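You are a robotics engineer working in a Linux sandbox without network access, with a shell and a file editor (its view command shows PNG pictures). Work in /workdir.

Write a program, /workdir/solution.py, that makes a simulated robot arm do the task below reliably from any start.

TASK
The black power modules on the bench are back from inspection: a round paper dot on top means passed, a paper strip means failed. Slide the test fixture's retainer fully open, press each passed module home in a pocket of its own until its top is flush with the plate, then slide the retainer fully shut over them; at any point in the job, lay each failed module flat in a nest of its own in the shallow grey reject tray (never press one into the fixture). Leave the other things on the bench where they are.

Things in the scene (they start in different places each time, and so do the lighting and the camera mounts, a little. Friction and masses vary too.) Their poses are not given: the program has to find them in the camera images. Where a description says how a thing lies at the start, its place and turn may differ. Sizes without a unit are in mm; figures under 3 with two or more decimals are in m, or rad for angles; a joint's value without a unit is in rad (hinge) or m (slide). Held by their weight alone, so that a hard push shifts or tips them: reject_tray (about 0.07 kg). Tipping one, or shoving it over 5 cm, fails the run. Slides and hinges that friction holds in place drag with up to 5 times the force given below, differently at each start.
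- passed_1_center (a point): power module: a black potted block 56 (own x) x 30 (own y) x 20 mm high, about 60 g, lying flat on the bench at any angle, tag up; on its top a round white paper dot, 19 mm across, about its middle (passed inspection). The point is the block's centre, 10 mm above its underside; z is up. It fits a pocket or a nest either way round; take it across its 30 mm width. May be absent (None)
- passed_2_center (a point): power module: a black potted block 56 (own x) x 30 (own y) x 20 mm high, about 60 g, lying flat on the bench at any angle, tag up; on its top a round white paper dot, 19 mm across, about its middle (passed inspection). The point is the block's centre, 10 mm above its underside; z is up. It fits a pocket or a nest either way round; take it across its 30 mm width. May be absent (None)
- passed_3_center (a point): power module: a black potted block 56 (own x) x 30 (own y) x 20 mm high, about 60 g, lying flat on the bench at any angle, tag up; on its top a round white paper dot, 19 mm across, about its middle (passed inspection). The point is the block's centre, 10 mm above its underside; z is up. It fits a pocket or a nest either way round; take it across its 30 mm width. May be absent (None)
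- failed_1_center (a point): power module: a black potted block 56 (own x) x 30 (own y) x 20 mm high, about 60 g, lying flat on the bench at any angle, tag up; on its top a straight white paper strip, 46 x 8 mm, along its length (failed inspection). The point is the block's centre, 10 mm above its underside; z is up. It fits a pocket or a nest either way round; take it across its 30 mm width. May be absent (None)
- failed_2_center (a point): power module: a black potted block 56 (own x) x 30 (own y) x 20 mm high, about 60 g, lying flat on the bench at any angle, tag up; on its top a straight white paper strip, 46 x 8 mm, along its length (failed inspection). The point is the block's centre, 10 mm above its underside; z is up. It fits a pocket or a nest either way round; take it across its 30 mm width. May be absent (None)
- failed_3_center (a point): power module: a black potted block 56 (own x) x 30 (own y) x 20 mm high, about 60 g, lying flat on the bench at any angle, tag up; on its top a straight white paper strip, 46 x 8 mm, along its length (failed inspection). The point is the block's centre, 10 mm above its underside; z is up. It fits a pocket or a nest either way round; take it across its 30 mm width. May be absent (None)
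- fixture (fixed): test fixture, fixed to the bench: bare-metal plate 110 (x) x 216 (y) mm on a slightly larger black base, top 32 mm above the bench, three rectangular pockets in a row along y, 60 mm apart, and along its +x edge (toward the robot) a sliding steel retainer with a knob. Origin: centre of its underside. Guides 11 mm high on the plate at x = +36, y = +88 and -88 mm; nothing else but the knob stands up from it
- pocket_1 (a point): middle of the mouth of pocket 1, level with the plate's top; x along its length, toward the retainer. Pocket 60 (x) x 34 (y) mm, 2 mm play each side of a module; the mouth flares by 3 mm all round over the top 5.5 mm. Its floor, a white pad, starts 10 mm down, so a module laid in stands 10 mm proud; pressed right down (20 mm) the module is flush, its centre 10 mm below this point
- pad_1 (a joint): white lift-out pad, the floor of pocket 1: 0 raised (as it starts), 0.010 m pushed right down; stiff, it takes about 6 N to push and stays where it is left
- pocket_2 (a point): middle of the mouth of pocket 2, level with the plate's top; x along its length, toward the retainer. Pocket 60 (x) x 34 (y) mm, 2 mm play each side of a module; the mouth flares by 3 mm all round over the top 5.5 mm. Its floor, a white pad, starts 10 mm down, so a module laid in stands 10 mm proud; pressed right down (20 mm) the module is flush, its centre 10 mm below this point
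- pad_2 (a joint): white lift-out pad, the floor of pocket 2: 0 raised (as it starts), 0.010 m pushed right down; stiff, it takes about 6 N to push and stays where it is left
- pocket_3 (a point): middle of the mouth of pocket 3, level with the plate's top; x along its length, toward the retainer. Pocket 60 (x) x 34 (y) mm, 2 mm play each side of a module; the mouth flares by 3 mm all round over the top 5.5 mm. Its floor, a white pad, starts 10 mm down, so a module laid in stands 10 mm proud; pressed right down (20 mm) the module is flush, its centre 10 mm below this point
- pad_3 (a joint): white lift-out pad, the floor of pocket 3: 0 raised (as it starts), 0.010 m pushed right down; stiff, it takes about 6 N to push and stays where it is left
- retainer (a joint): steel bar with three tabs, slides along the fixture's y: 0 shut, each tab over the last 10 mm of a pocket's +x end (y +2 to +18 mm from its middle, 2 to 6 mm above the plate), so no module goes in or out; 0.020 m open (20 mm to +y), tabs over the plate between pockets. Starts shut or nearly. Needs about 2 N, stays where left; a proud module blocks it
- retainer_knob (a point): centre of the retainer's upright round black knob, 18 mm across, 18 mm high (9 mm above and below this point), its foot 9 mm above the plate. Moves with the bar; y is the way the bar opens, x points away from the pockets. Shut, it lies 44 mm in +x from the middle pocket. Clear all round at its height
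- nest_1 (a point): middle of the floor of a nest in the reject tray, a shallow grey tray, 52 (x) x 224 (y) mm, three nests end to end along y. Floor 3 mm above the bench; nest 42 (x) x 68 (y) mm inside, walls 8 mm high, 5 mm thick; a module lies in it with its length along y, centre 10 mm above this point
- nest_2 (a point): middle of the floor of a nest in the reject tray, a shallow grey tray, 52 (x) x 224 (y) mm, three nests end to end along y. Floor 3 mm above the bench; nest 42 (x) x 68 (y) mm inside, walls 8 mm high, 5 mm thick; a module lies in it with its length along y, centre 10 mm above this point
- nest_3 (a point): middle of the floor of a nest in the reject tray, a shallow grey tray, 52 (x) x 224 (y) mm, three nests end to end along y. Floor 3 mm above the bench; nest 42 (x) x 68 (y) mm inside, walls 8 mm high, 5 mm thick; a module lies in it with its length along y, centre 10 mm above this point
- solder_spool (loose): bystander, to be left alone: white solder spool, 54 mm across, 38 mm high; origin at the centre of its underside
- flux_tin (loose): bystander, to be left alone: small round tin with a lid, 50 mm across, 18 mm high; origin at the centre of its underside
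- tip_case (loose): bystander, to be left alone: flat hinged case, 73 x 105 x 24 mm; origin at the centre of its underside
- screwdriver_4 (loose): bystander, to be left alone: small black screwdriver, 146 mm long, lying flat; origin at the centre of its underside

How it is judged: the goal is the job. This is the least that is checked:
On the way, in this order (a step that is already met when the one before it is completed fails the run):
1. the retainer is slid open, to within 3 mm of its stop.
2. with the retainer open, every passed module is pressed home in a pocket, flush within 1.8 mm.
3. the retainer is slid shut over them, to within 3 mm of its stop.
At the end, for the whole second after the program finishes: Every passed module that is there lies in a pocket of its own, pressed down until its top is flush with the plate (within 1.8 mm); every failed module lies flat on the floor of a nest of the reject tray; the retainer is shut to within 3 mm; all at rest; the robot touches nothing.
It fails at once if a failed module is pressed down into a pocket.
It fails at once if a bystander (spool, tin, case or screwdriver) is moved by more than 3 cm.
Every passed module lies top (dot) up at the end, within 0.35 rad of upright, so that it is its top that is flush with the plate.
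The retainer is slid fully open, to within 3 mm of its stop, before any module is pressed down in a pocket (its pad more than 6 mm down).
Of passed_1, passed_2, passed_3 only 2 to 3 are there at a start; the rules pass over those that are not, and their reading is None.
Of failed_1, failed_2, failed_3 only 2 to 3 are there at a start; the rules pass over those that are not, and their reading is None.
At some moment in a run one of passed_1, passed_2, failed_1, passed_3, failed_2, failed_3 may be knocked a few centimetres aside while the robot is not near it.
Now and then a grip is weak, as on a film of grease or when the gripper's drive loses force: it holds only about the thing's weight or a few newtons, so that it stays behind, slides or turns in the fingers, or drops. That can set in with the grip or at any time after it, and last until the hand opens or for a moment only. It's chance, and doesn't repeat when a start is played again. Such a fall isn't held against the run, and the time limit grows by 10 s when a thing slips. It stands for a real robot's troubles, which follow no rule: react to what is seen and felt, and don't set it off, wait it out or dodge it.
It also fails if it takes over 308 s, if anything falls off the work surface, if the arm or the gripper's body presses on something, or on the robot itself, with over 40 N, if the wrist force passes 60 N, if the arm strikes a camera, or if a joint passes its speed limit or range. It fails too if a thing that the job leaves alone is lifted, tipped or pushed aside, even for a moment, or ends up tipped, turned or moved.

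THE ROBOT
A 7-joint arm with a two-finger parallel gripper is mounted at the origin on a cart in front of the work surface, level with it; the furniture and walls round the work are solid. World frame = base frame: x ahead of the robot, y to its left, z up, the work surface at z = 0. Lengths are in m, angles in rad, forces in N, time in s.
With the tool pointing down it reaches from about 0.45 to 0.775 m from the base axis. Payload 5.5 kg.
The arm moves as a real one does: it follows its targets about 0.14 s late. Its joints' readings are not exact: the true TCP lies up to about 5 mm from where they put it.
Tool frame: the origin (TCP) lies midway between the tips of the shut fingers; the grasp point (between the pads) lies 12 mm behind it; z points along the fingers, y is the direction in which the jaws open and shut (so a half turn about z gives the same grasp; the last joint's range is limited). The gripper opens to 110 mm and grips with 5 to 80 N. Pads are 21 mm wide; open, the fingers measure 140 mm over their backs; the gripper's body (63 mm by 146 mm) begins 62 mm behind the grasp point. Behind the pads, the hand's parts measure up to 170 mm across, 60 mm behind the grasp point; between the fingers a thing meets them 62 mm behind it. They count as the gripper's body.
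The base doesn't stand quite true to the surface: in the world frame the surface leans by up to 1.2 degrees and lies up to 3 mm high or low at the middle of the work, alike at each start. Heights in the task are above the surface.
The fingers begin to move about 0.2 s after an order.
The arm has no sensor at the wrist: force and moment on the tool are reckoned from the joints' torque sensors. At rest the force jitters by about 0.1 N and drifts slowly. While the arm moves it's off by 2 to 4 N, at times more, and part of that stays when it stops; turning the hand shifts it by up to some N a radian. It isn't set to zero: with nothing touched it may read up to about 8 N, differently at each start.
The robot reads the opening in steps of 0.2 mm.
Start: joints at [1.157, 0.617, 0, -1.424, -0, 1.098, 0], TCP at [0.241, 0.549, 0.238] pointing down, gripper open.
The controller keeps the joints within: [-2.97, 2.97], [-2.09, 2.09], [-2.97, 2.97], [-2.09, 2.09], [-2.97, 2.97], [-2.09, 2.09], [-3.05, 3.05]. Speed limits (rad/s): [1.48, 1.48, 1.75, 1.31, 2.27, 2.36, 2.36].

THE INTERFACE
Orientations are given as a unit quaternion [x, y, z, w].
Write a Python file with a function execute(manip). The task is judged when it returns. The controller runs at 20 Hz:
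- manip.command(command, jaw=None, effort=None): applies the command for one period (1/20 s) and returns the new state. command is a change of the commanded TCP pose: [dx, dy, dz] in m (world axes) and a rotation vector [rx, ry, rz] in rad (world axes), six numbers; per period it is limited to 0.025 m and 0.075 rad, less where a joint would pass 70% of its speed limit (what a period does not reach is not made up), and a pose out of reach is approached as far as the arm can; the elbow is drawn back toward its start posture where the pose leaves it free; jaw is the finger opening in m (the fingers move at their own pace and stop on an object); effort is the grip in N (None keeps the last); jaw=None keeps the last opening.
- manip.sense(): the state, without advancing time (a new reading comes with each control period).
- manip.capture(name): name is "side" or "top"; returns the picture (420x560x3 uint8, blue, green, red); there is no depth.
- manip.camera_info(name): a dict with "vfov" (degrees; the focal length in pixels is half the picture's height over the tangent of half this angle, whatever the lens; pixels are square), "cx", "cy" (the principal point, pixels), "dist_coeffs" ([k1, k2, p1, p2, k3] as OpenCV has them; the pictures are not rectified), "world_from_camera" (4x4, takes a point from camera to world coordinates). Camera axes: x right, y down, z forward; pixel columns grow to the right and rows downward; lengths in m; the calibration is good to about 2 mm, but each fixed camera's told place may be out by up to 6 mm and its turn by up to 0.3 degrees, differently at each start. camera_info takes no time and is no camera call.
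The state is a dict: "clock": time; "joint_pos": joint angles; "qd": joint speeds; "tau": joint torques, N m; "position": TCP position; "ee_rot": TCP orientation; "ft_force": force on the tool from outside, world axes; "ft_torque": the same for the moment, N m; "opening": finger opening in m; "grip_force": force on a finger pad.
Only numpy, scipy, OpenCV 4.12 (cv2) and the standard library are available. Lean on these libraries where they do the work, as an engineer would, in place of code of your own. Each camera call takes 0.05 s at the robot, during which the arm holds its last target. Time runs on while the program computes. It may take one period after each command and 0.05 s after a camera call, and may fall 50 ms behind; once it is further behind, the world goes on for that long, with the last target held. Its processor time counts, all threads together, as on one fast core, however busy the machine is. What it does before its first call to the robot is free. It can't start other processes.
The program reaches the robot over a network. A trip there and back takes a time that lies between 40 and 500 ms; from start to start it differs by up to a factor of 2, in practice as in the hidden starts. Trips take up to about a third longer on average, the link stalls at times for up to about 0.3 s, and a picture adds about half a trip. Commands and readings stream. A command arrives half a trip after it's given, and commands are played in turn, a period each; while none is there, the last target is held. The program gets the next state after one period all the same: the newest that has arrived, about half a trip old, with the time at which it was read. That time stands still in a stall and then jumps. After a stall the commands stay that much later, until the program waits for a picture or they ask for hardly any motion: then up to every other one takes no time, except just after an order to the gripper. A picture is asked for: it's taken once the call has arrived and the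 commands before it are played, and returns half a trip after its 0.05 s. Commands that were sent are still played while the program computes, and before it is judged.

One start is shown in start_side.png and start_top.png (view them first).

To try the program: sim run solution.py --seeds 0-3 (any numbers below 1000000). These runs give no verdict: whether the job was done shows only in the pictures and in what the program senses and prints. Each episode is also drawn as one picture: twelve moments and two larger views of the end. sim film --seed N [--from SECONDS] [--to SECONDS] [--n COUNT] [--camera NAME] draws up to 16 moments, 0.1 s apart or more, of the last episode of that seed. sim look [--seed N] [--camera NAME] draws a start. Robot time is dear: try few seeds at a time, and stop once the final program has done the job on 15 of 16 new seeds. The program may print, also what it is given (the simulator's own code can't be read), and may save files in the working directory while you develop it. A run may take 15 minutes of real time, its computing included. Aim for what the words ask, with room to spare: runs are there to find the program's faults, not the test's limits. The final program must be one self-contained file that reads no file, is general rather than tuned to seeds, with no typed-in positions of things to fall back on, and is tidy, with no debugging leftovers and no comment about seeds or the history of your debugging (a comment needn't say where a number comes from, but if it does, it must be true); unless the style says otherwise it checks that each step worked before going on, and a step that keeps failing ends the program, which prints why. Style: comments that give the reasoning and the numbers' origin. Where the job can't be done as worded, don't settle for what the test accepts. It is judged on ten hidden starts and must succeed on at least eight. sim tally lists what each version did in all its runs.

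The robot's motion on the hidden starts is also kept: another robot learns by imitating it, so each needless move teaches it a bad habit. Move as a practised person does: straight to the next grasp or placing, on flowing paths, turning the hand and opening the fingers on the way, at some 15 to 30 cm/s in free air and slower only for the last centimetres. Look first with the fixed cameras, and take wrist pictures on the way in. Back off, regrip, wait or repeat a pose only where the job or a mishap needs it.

View /workdir/start_side.png

View /workdir/start_top.png

```bash
cd /workdir; ls -la; sim --help; sim run --help; sim look --help; sim film --help; python3 -V; nproc
```

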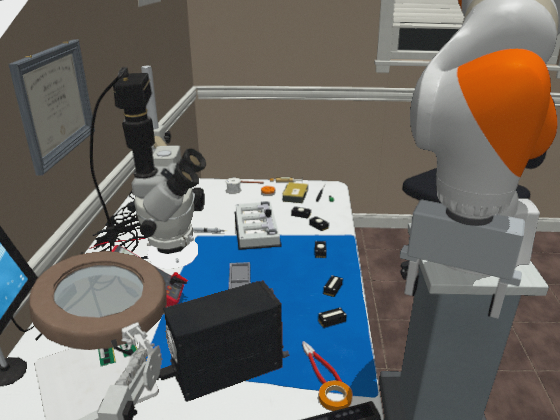

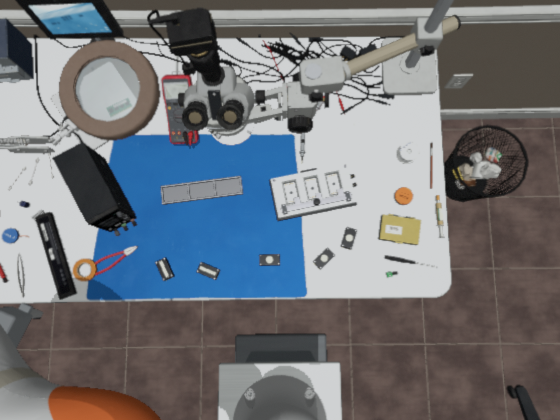

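```text
total 616
drwxr-xr-x  3 agent agent   4096 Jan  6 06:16 .
drwxr-xr-x 23 root  root    4096 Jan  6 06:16 ..
drwxr-xr-x  2 agent agent   4096 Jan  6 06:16 pics
-rw-r--r--  1 agent agent 343743 Jan  1  1970 start_side.png
-rw-r--r--  1 agent agent 272454 Jan  1  1970 start_top.png
usage: sim [-h] {run,look,film,tally} ...

positional arguments:
  {run,look,film,tally}

options:
  -h, --help            show this help message and exit
usage: sim run [-h] [--seeds SEEDS] [--film] program

positional arguments:
  program

options:
  -h, --help     show this help message and exit
  --seeds SEEDS
  --film
usage: sim look [-h] [--seed SEED] [--camera CAMERA]

options:
  -h, --help       show this help message and exit
  --seed SEED
  --camera CAMERA
usage: sim film [-h] [--seed SEED] [--from START] [--to STOP] [--n N]
                [--camera CAMERA]

options:
  -h, --help       show this help message and exit
  --seed SEED
  --from START
  --to STOP
  --n N
  --camera CAMERA
Python 3.13.15
4
```

```bash
cd /workdir; mkdir -p data; cat > probe.py <<'E'
import numpy as np, cv2, pickle, time, os
def execute(manip):
    s=manip.sense()
    out={'s':s}
    for n in ('top','side'):
        out[n]=[manip.capture(n) for _ in range(2)]
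        out[n+'_i']=manip.camera_info(n)
        print(n,out[n+'_i'], manip.sense()['clock'])
    print(s)
    k=len(os.listdir('data'))
    pickle.dump(out,open('data/p%03d_%d.pkl'%(k,os.getpid()),'wb'))
E
time sim run probe.py --seeds 0-1; ls data pics; sim tally
```

```text
seed 0: ran (1.96 s)
  peaks (forces smoothed over 0.04 s; joint_speed as a share of its limit): {'wrist_N': 0.04, 'joint_speed': 0.0}
  printed:
    top {'vfov': 46.11381340646241, 'cx': 284.7511149564503, 'cy': 208.53244315282785, 'dist_coeffs': array([0.04131583, 0.        , 0.        , 0.        , 0.        ]), 'world_from_camera': array([[ 0.00258795, -0.98604612,  0.16645226,  0.33362519],
           [-0.99999419, -0.00292151, -0.00175915, -0.00479782],
           [ 0.0022209 , -0.16644674, -0.98604795,  1.35583182],
           [ 0.        ,  0.        ,  0.        ,  1.        ]])} 0.2667
    side {'vfov': 47.44633780429416, 'cx': 279.1937196627518, 'cy': 216.8141041804443, 'dist_coeffs': array([-0.09607176,  0.        ,  0.        ,  0.        ,  0.        ]), 'world_from_camera': array([[-0.99659555, -0.00897405,  0.08195589,  0.42431922],
           [-0.07702626,  0.45580487, -0.88674059,  1.14552235],
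           [-0.02939824, -0.89003449, -0.45494435,  0.66462905],
           [ 0.        ,  0.        ,  0.        ,  1.        ]])} 0.6167
    {'clock': 0.0, 'joint_pos': array([ 1.15699093e+00,  6.17295039e-01,  1.76333925e-05, -1.42439605e+00,
           -5.06823097e-09,  1.09827536e+00,  1.72517537e-05]), 'qd': array([-6.38681636e-04, -1.61402453e-04, -7.63574968e-04,  9.51794824e-05,
            3.07190430e-04,  1.27531782e-03,  1.52121257e-04]), 'tau': array([  1.54262102, -61.53629446,   0.41553995,  24.31493933,
            -0.31848042,   0.67071948,   0.11691336]), 'position': array([0.24126304, 0.54939473, 0.23751464]), 'ee_rot': array([-5.46763443e-01,  8.37286735e-01,  4.48856798e-04,  6.78001972e-04]), 'ft_force': array([ 1.91150073,  1.45038024, -2.28754649]), 'ft_torque': array([ 0.3152984 , -0.24222222,  0.10938845]), 'grip_force': 0.0, 'opening': 0.11056400000000001}
seed 1: ran (1.8 s)
  peaks (forces smoothed over 0.04 s; joint_speed as a share of its limit): {'wrist_N': 0.04, 'joint_speed': 0.0}
  printed:
    top {'vfov': 46.11381340646241, 'cx': 284.7511149564503, 'cy': 208.53244315282785, 'dist_coeffs': array([0.04131583, 0.        , 0.        , 0.        , 0.        ]), 'world_from_camera': array([[-0.01924346, -0.98965777,  0.142152  ,  0.33347905],
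           [-0.99980692,  0.01848235, -0.00667276, -0.01548872],
           [ 0.00397645, -0.14225296, -0.98982235,  1.35134561],
           [ 0.        ,  0.        ,  0.        ,  1.        ]])} 0.225
    side {'vfov': 47.44633780429416, 'cx': 279.1937196627518, 'cy': 216.8141041804443, 'dist_coeffs': array([-0.09607176,  0.        ,  0.        ,  0.        ,  0.        ]), 'world_from_camera': array([[-0.99783943, -0.00720463,  0.06530357,  0.44149731],
           [-0.06097209,  0.47178118, -0.87960498,  1.15051558],
           [-0.02447177, -0.88168623, -0.47120115,  0.6881321 ],
           [ 0.        ,  0.        ,  0.        ,  1.        ]])} 0.475
    {'clock': 0.0, 'joint_pos': array([ 1.15700198e+00,  6.17305172e-01,  2.21373570e-06, -1.42440706e+00,
            3.11833515e-06,  1.09830461e+00, -4.60277186e-06]), 'qd': array([-0.00053093,  0.00011224,  0.00064223,  0.00073262,  0.00039968,
            0.00071601,  0.00036322]), 'tau': array([  1.31842024, -60.77555194,   0.20844901,  25.67059259,
            -0.39287105,  -0.36460915,   0.13866984]), 'position': array([0.24125826, 0.54938083, 0.23750462]), 'ee_rot': array([-5.46771377e-01,  8.37281578e-01,  4.32502770e-04,  6.58593495e-04]), 'ft_force': array([-0.39831845, -2.96803213, -0.63264892]), 'ft_torque': array([-0.03311722, -0.03037489,  0.13618846]), 'grip_force': 0.0, 'opening': 0.11056400000000001}
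2 run
data:
p000_875.pkl
p001_873.pkl

pics:
version 1, probe.py: 2 runs, on seeds 0-1; peak wrist force 0 N, highest fall 0 mm, largest shift of a thing to be left alone 0 mm
The program as it stands hasn't run.

real	0m17.456s
user	0m0.057s
sys	0m0.014s
```

```bash
cd /workdir; cat > probe.py <<'E'
import numpy as np, cv2, pickle, time, os
def execute(manip):
    s=manip.sense()
    out={'s':s}
    for n in ('top','side'):
        out[n]=[manip.capture(n) for _ in range(3)]
        out[n+'_i']=manip.camera_info(n)
    key='%d'%(abs(out['top_i']['world_from_camera'][0,3])*1e6)
    print(key)
    pickle.dump(out,open('data/k%s.pkl'%key,'wb'))
E
rm data/*; sim run probe.py --seeds 0-11 | grep -E "^seed|^    [0-9]" | tee seeds.txt; ls data pics
python3 - <<'E'
import re,os
t=open('seeds.txt').read()
for s,k in re.findall(r'seed (\d+):.*\n\s+(\d+)',t): os.rename(f'data/k{k}.pkl',f'data/s{s}.pkl')
import pickle,cv2,numpy as np
for c in ('top','side'):
  ims=[pickle.load(open(f'data/s{i}.pkl','rb'))[c][0] for i in range(12)]
  cv2.imwrite(f'{c}_all.png',np.vstack([np.hstack(ims[i*3:i*3+3]) for i in range(4)]))
d=pickle.load(open('data/s0.pkl','rb'))
cv2.imwrite('z.png',cv2.resize(d['top'][0][140:310,140:440],None,fx=5,fy=5,interpolation=cv2.INTER_CUBIC))
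cv2.imwrite('z2.png',cv2.resize(d['side'][0][170:350,180:400],None,fx=6,fy=6,interpolation=cv2.INTER_CUBIC))
print(np.std(d['top'][0].astype(float)-d['top'][1]))
E
```

View /workdir/top_all.png

View /workdir/side_all.png

View /workdir/z.png

View /workdir/z2.png

```text
seed 0: ran (2.3 s)
    333625
seed 1: ran (2.05 s)
    333479
seed 2: ran (2.02 s)
    319253
seed 3: ran (1.98 s)
    334589
seed 4: ran (2.0 s)
    335727
seed 5: ran (1.99 s)
    309631
seed 6: ran (2.07 s)
    317394
seed 7: ran (2.05 s)
    334855
seed 8: ran (1.99 s)
    308644
seed 9: ran (1.98 s)
    307280
seed 10: ran (1.99 s)
    322176
seed 11: ran (1.98 s)
    311045
data:
k307280.pkl
k308644.pkl
k309631.pkl
k311045.pkl
k317394.pkl
k319253.pkl
k322176.pkl
k333479.pkl
k333625.pkl
k334589.pkl
k334855.pkl
k335727.pkl

pics:
0.7359718684745798
```

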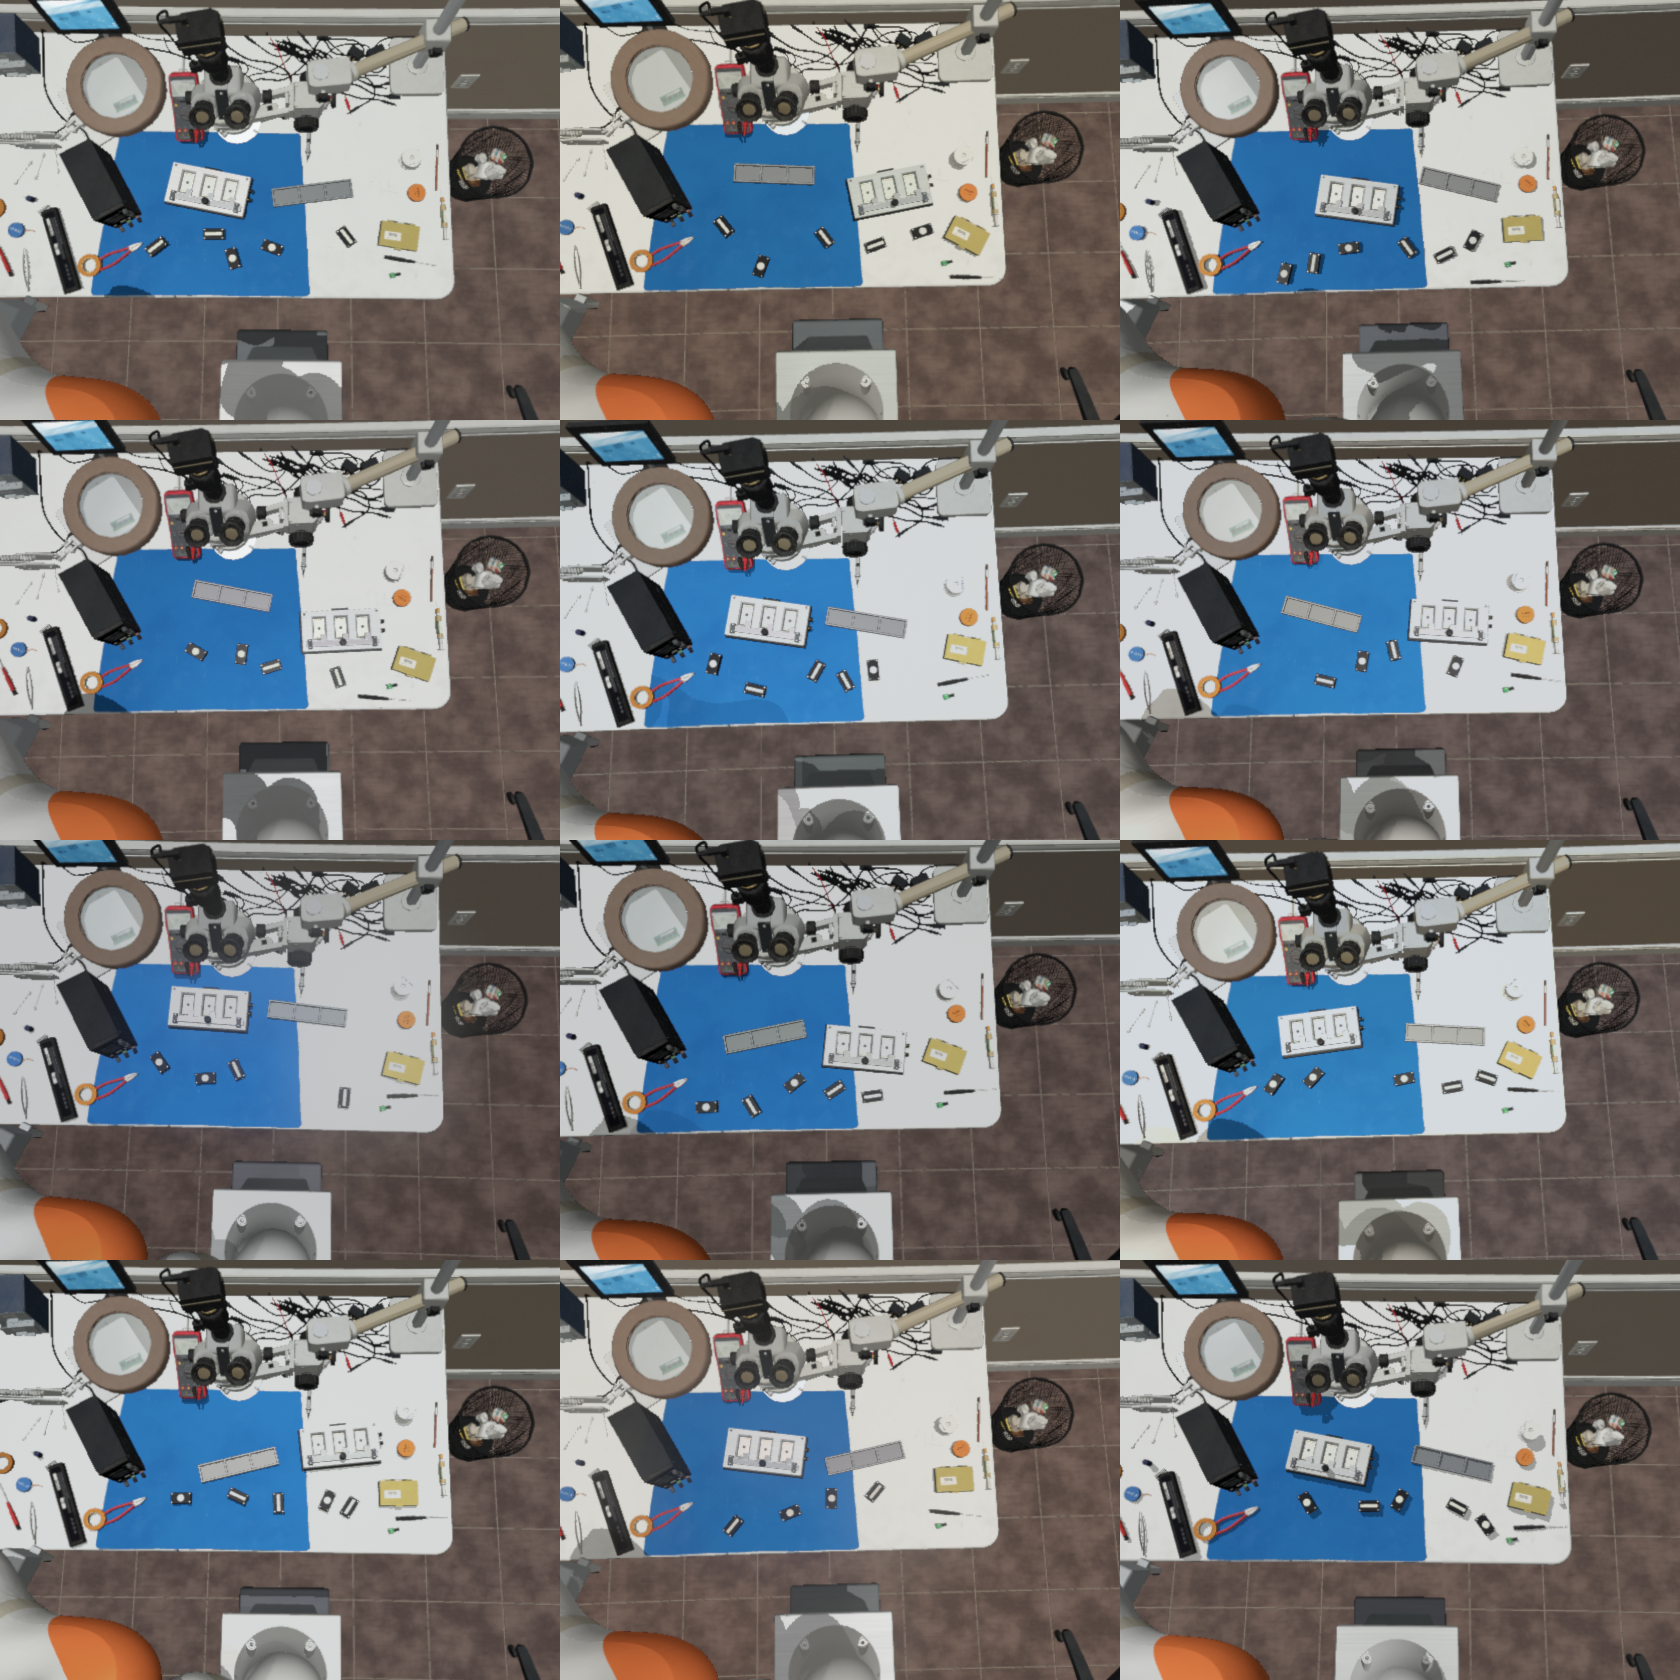

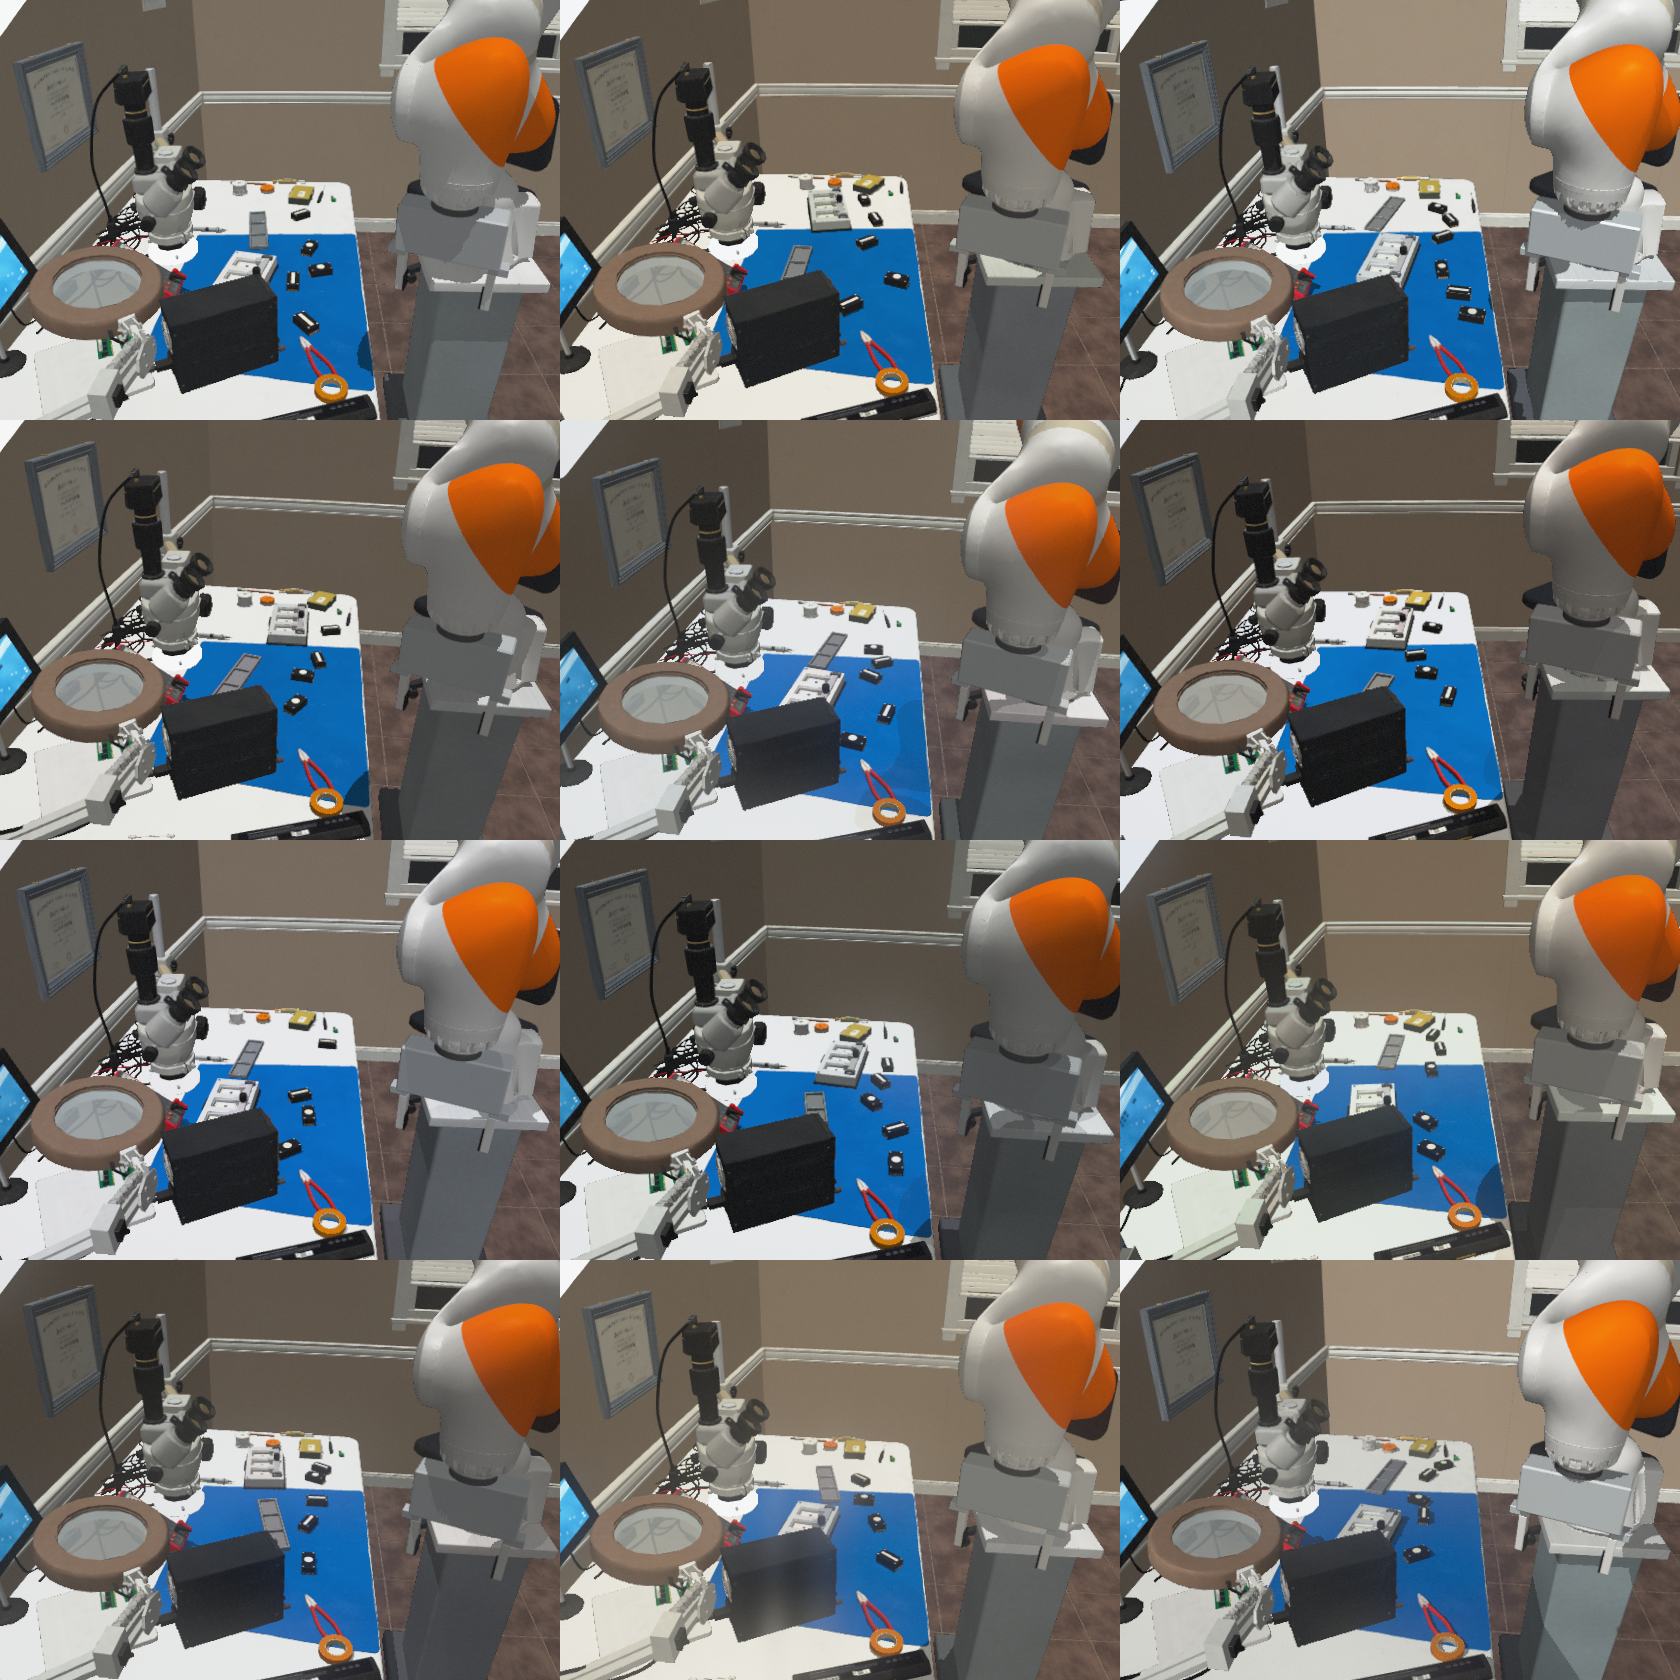

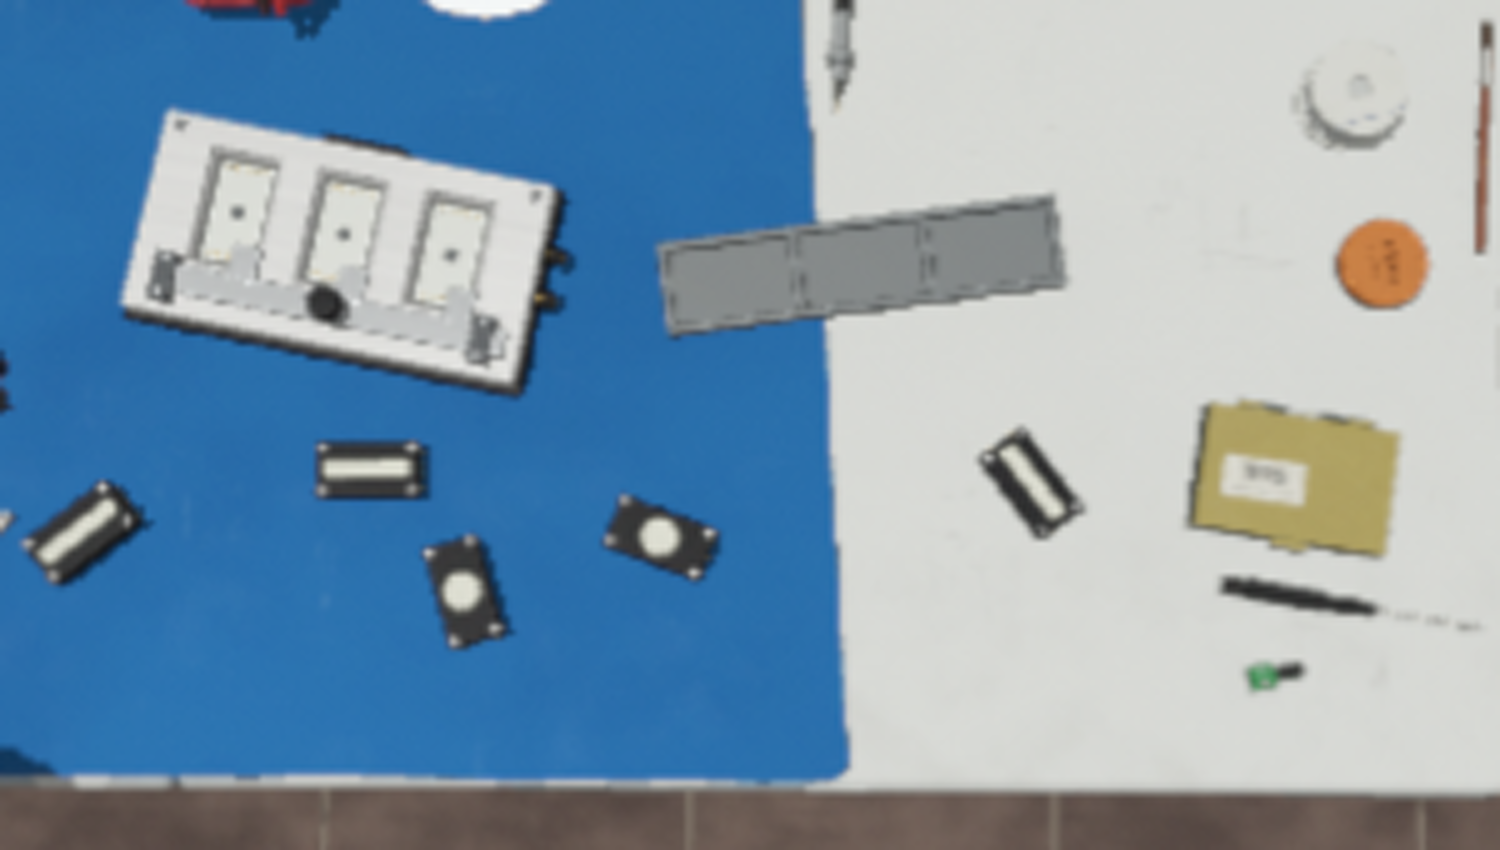

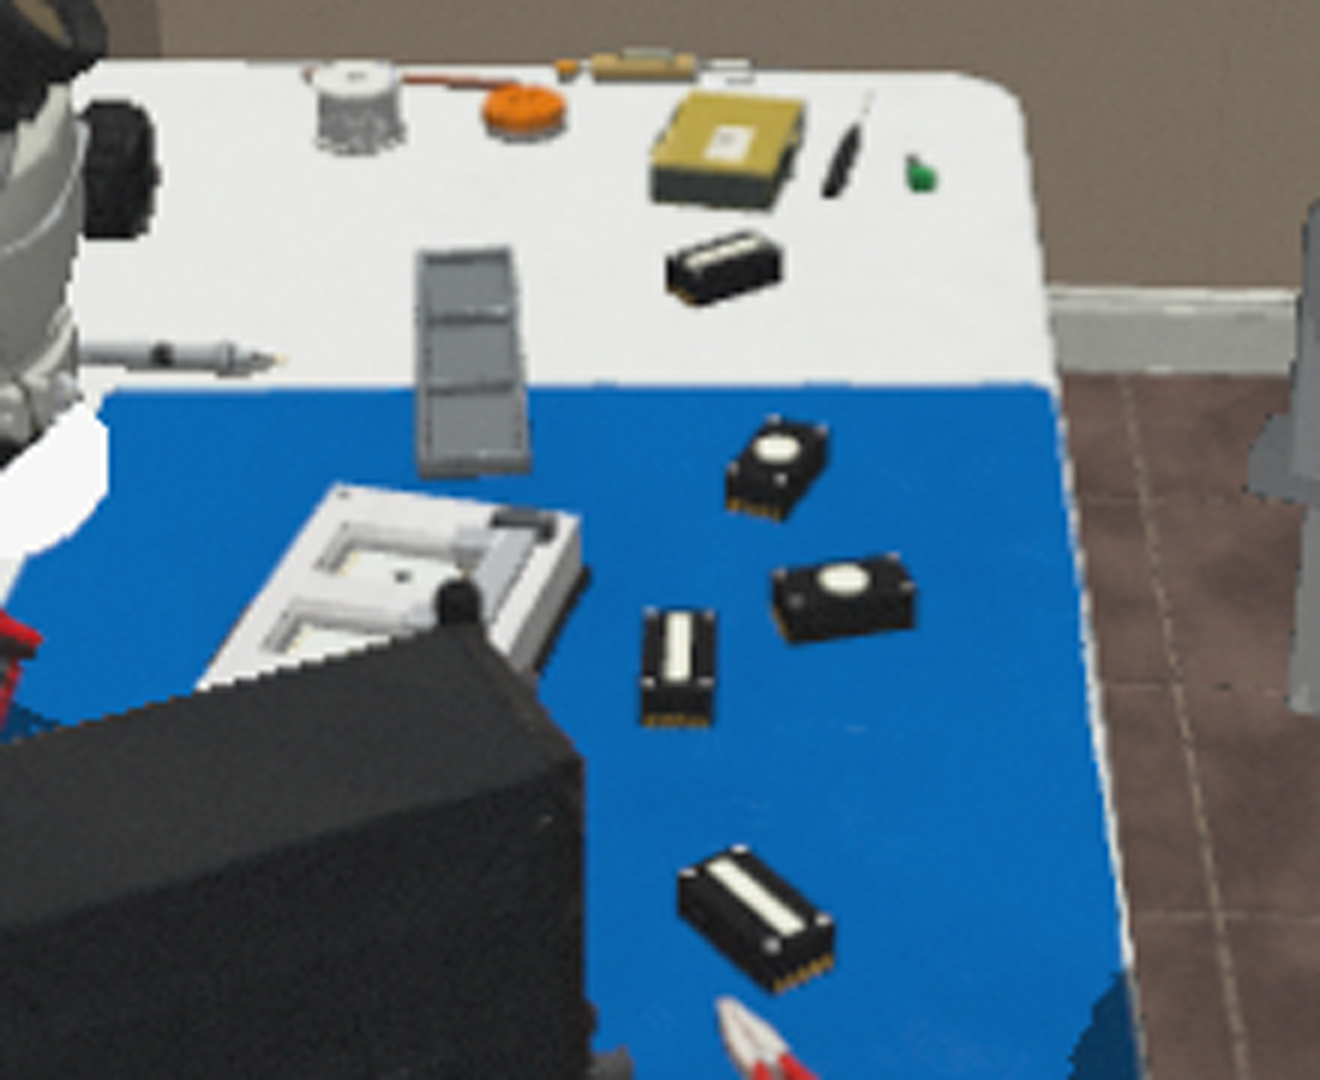

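```bash
cd /workdir; cat > util.py <<'E'
import numpy as np, cv2, pickle
def load(i): return pickle.load(open(f'data/s{i}.pkl','rb'))
def proj(info,P):
    T=np.linalg.inv(info['world_from_camera']); c=P@T[:3,:3].T+T[:3,3]
    f=210/np.tan(np.radians(info['vfov'])/2); u=c[...,:2]/c[...,2:]
    r2=(u**2).sum(-1,keepdims=True); return u*(1+info['dist_coeffs'][0]*r2)*f+[info['cx'],info['cy']]
def rect(img,info,z,x=(0.8,0.35),y=(0.4,-0.45),res=0.001):
    X,Y=np.meshgrid(np.arange(x[0],x[1],-res),np.arange(y[0],y[1],-res),indexing='ij')
    p=proj(info,np.dstack([X,Y,X*0+z])).astype('f4')
    return cv2.remap(img,p[...,0],p[...,1],cv2.INTER_CUBIC)
E
python3 - <<'E'
from util import *
ims=[rect(load(i)['top'][0],load(i)['top_i'],0.032) for i in range(12)]
cv2.imwrite('z.png',np.vstack([np.hstack(ims[i*2:i*2+2]) for i in range(3)]))
cv2.imwrite('z2.png',np.vstack([np.hstack(ims[i*2:i*2+2]) for i in range(3,6)]))
E
```

View /workdir/z.png

View /workdir/z2.png

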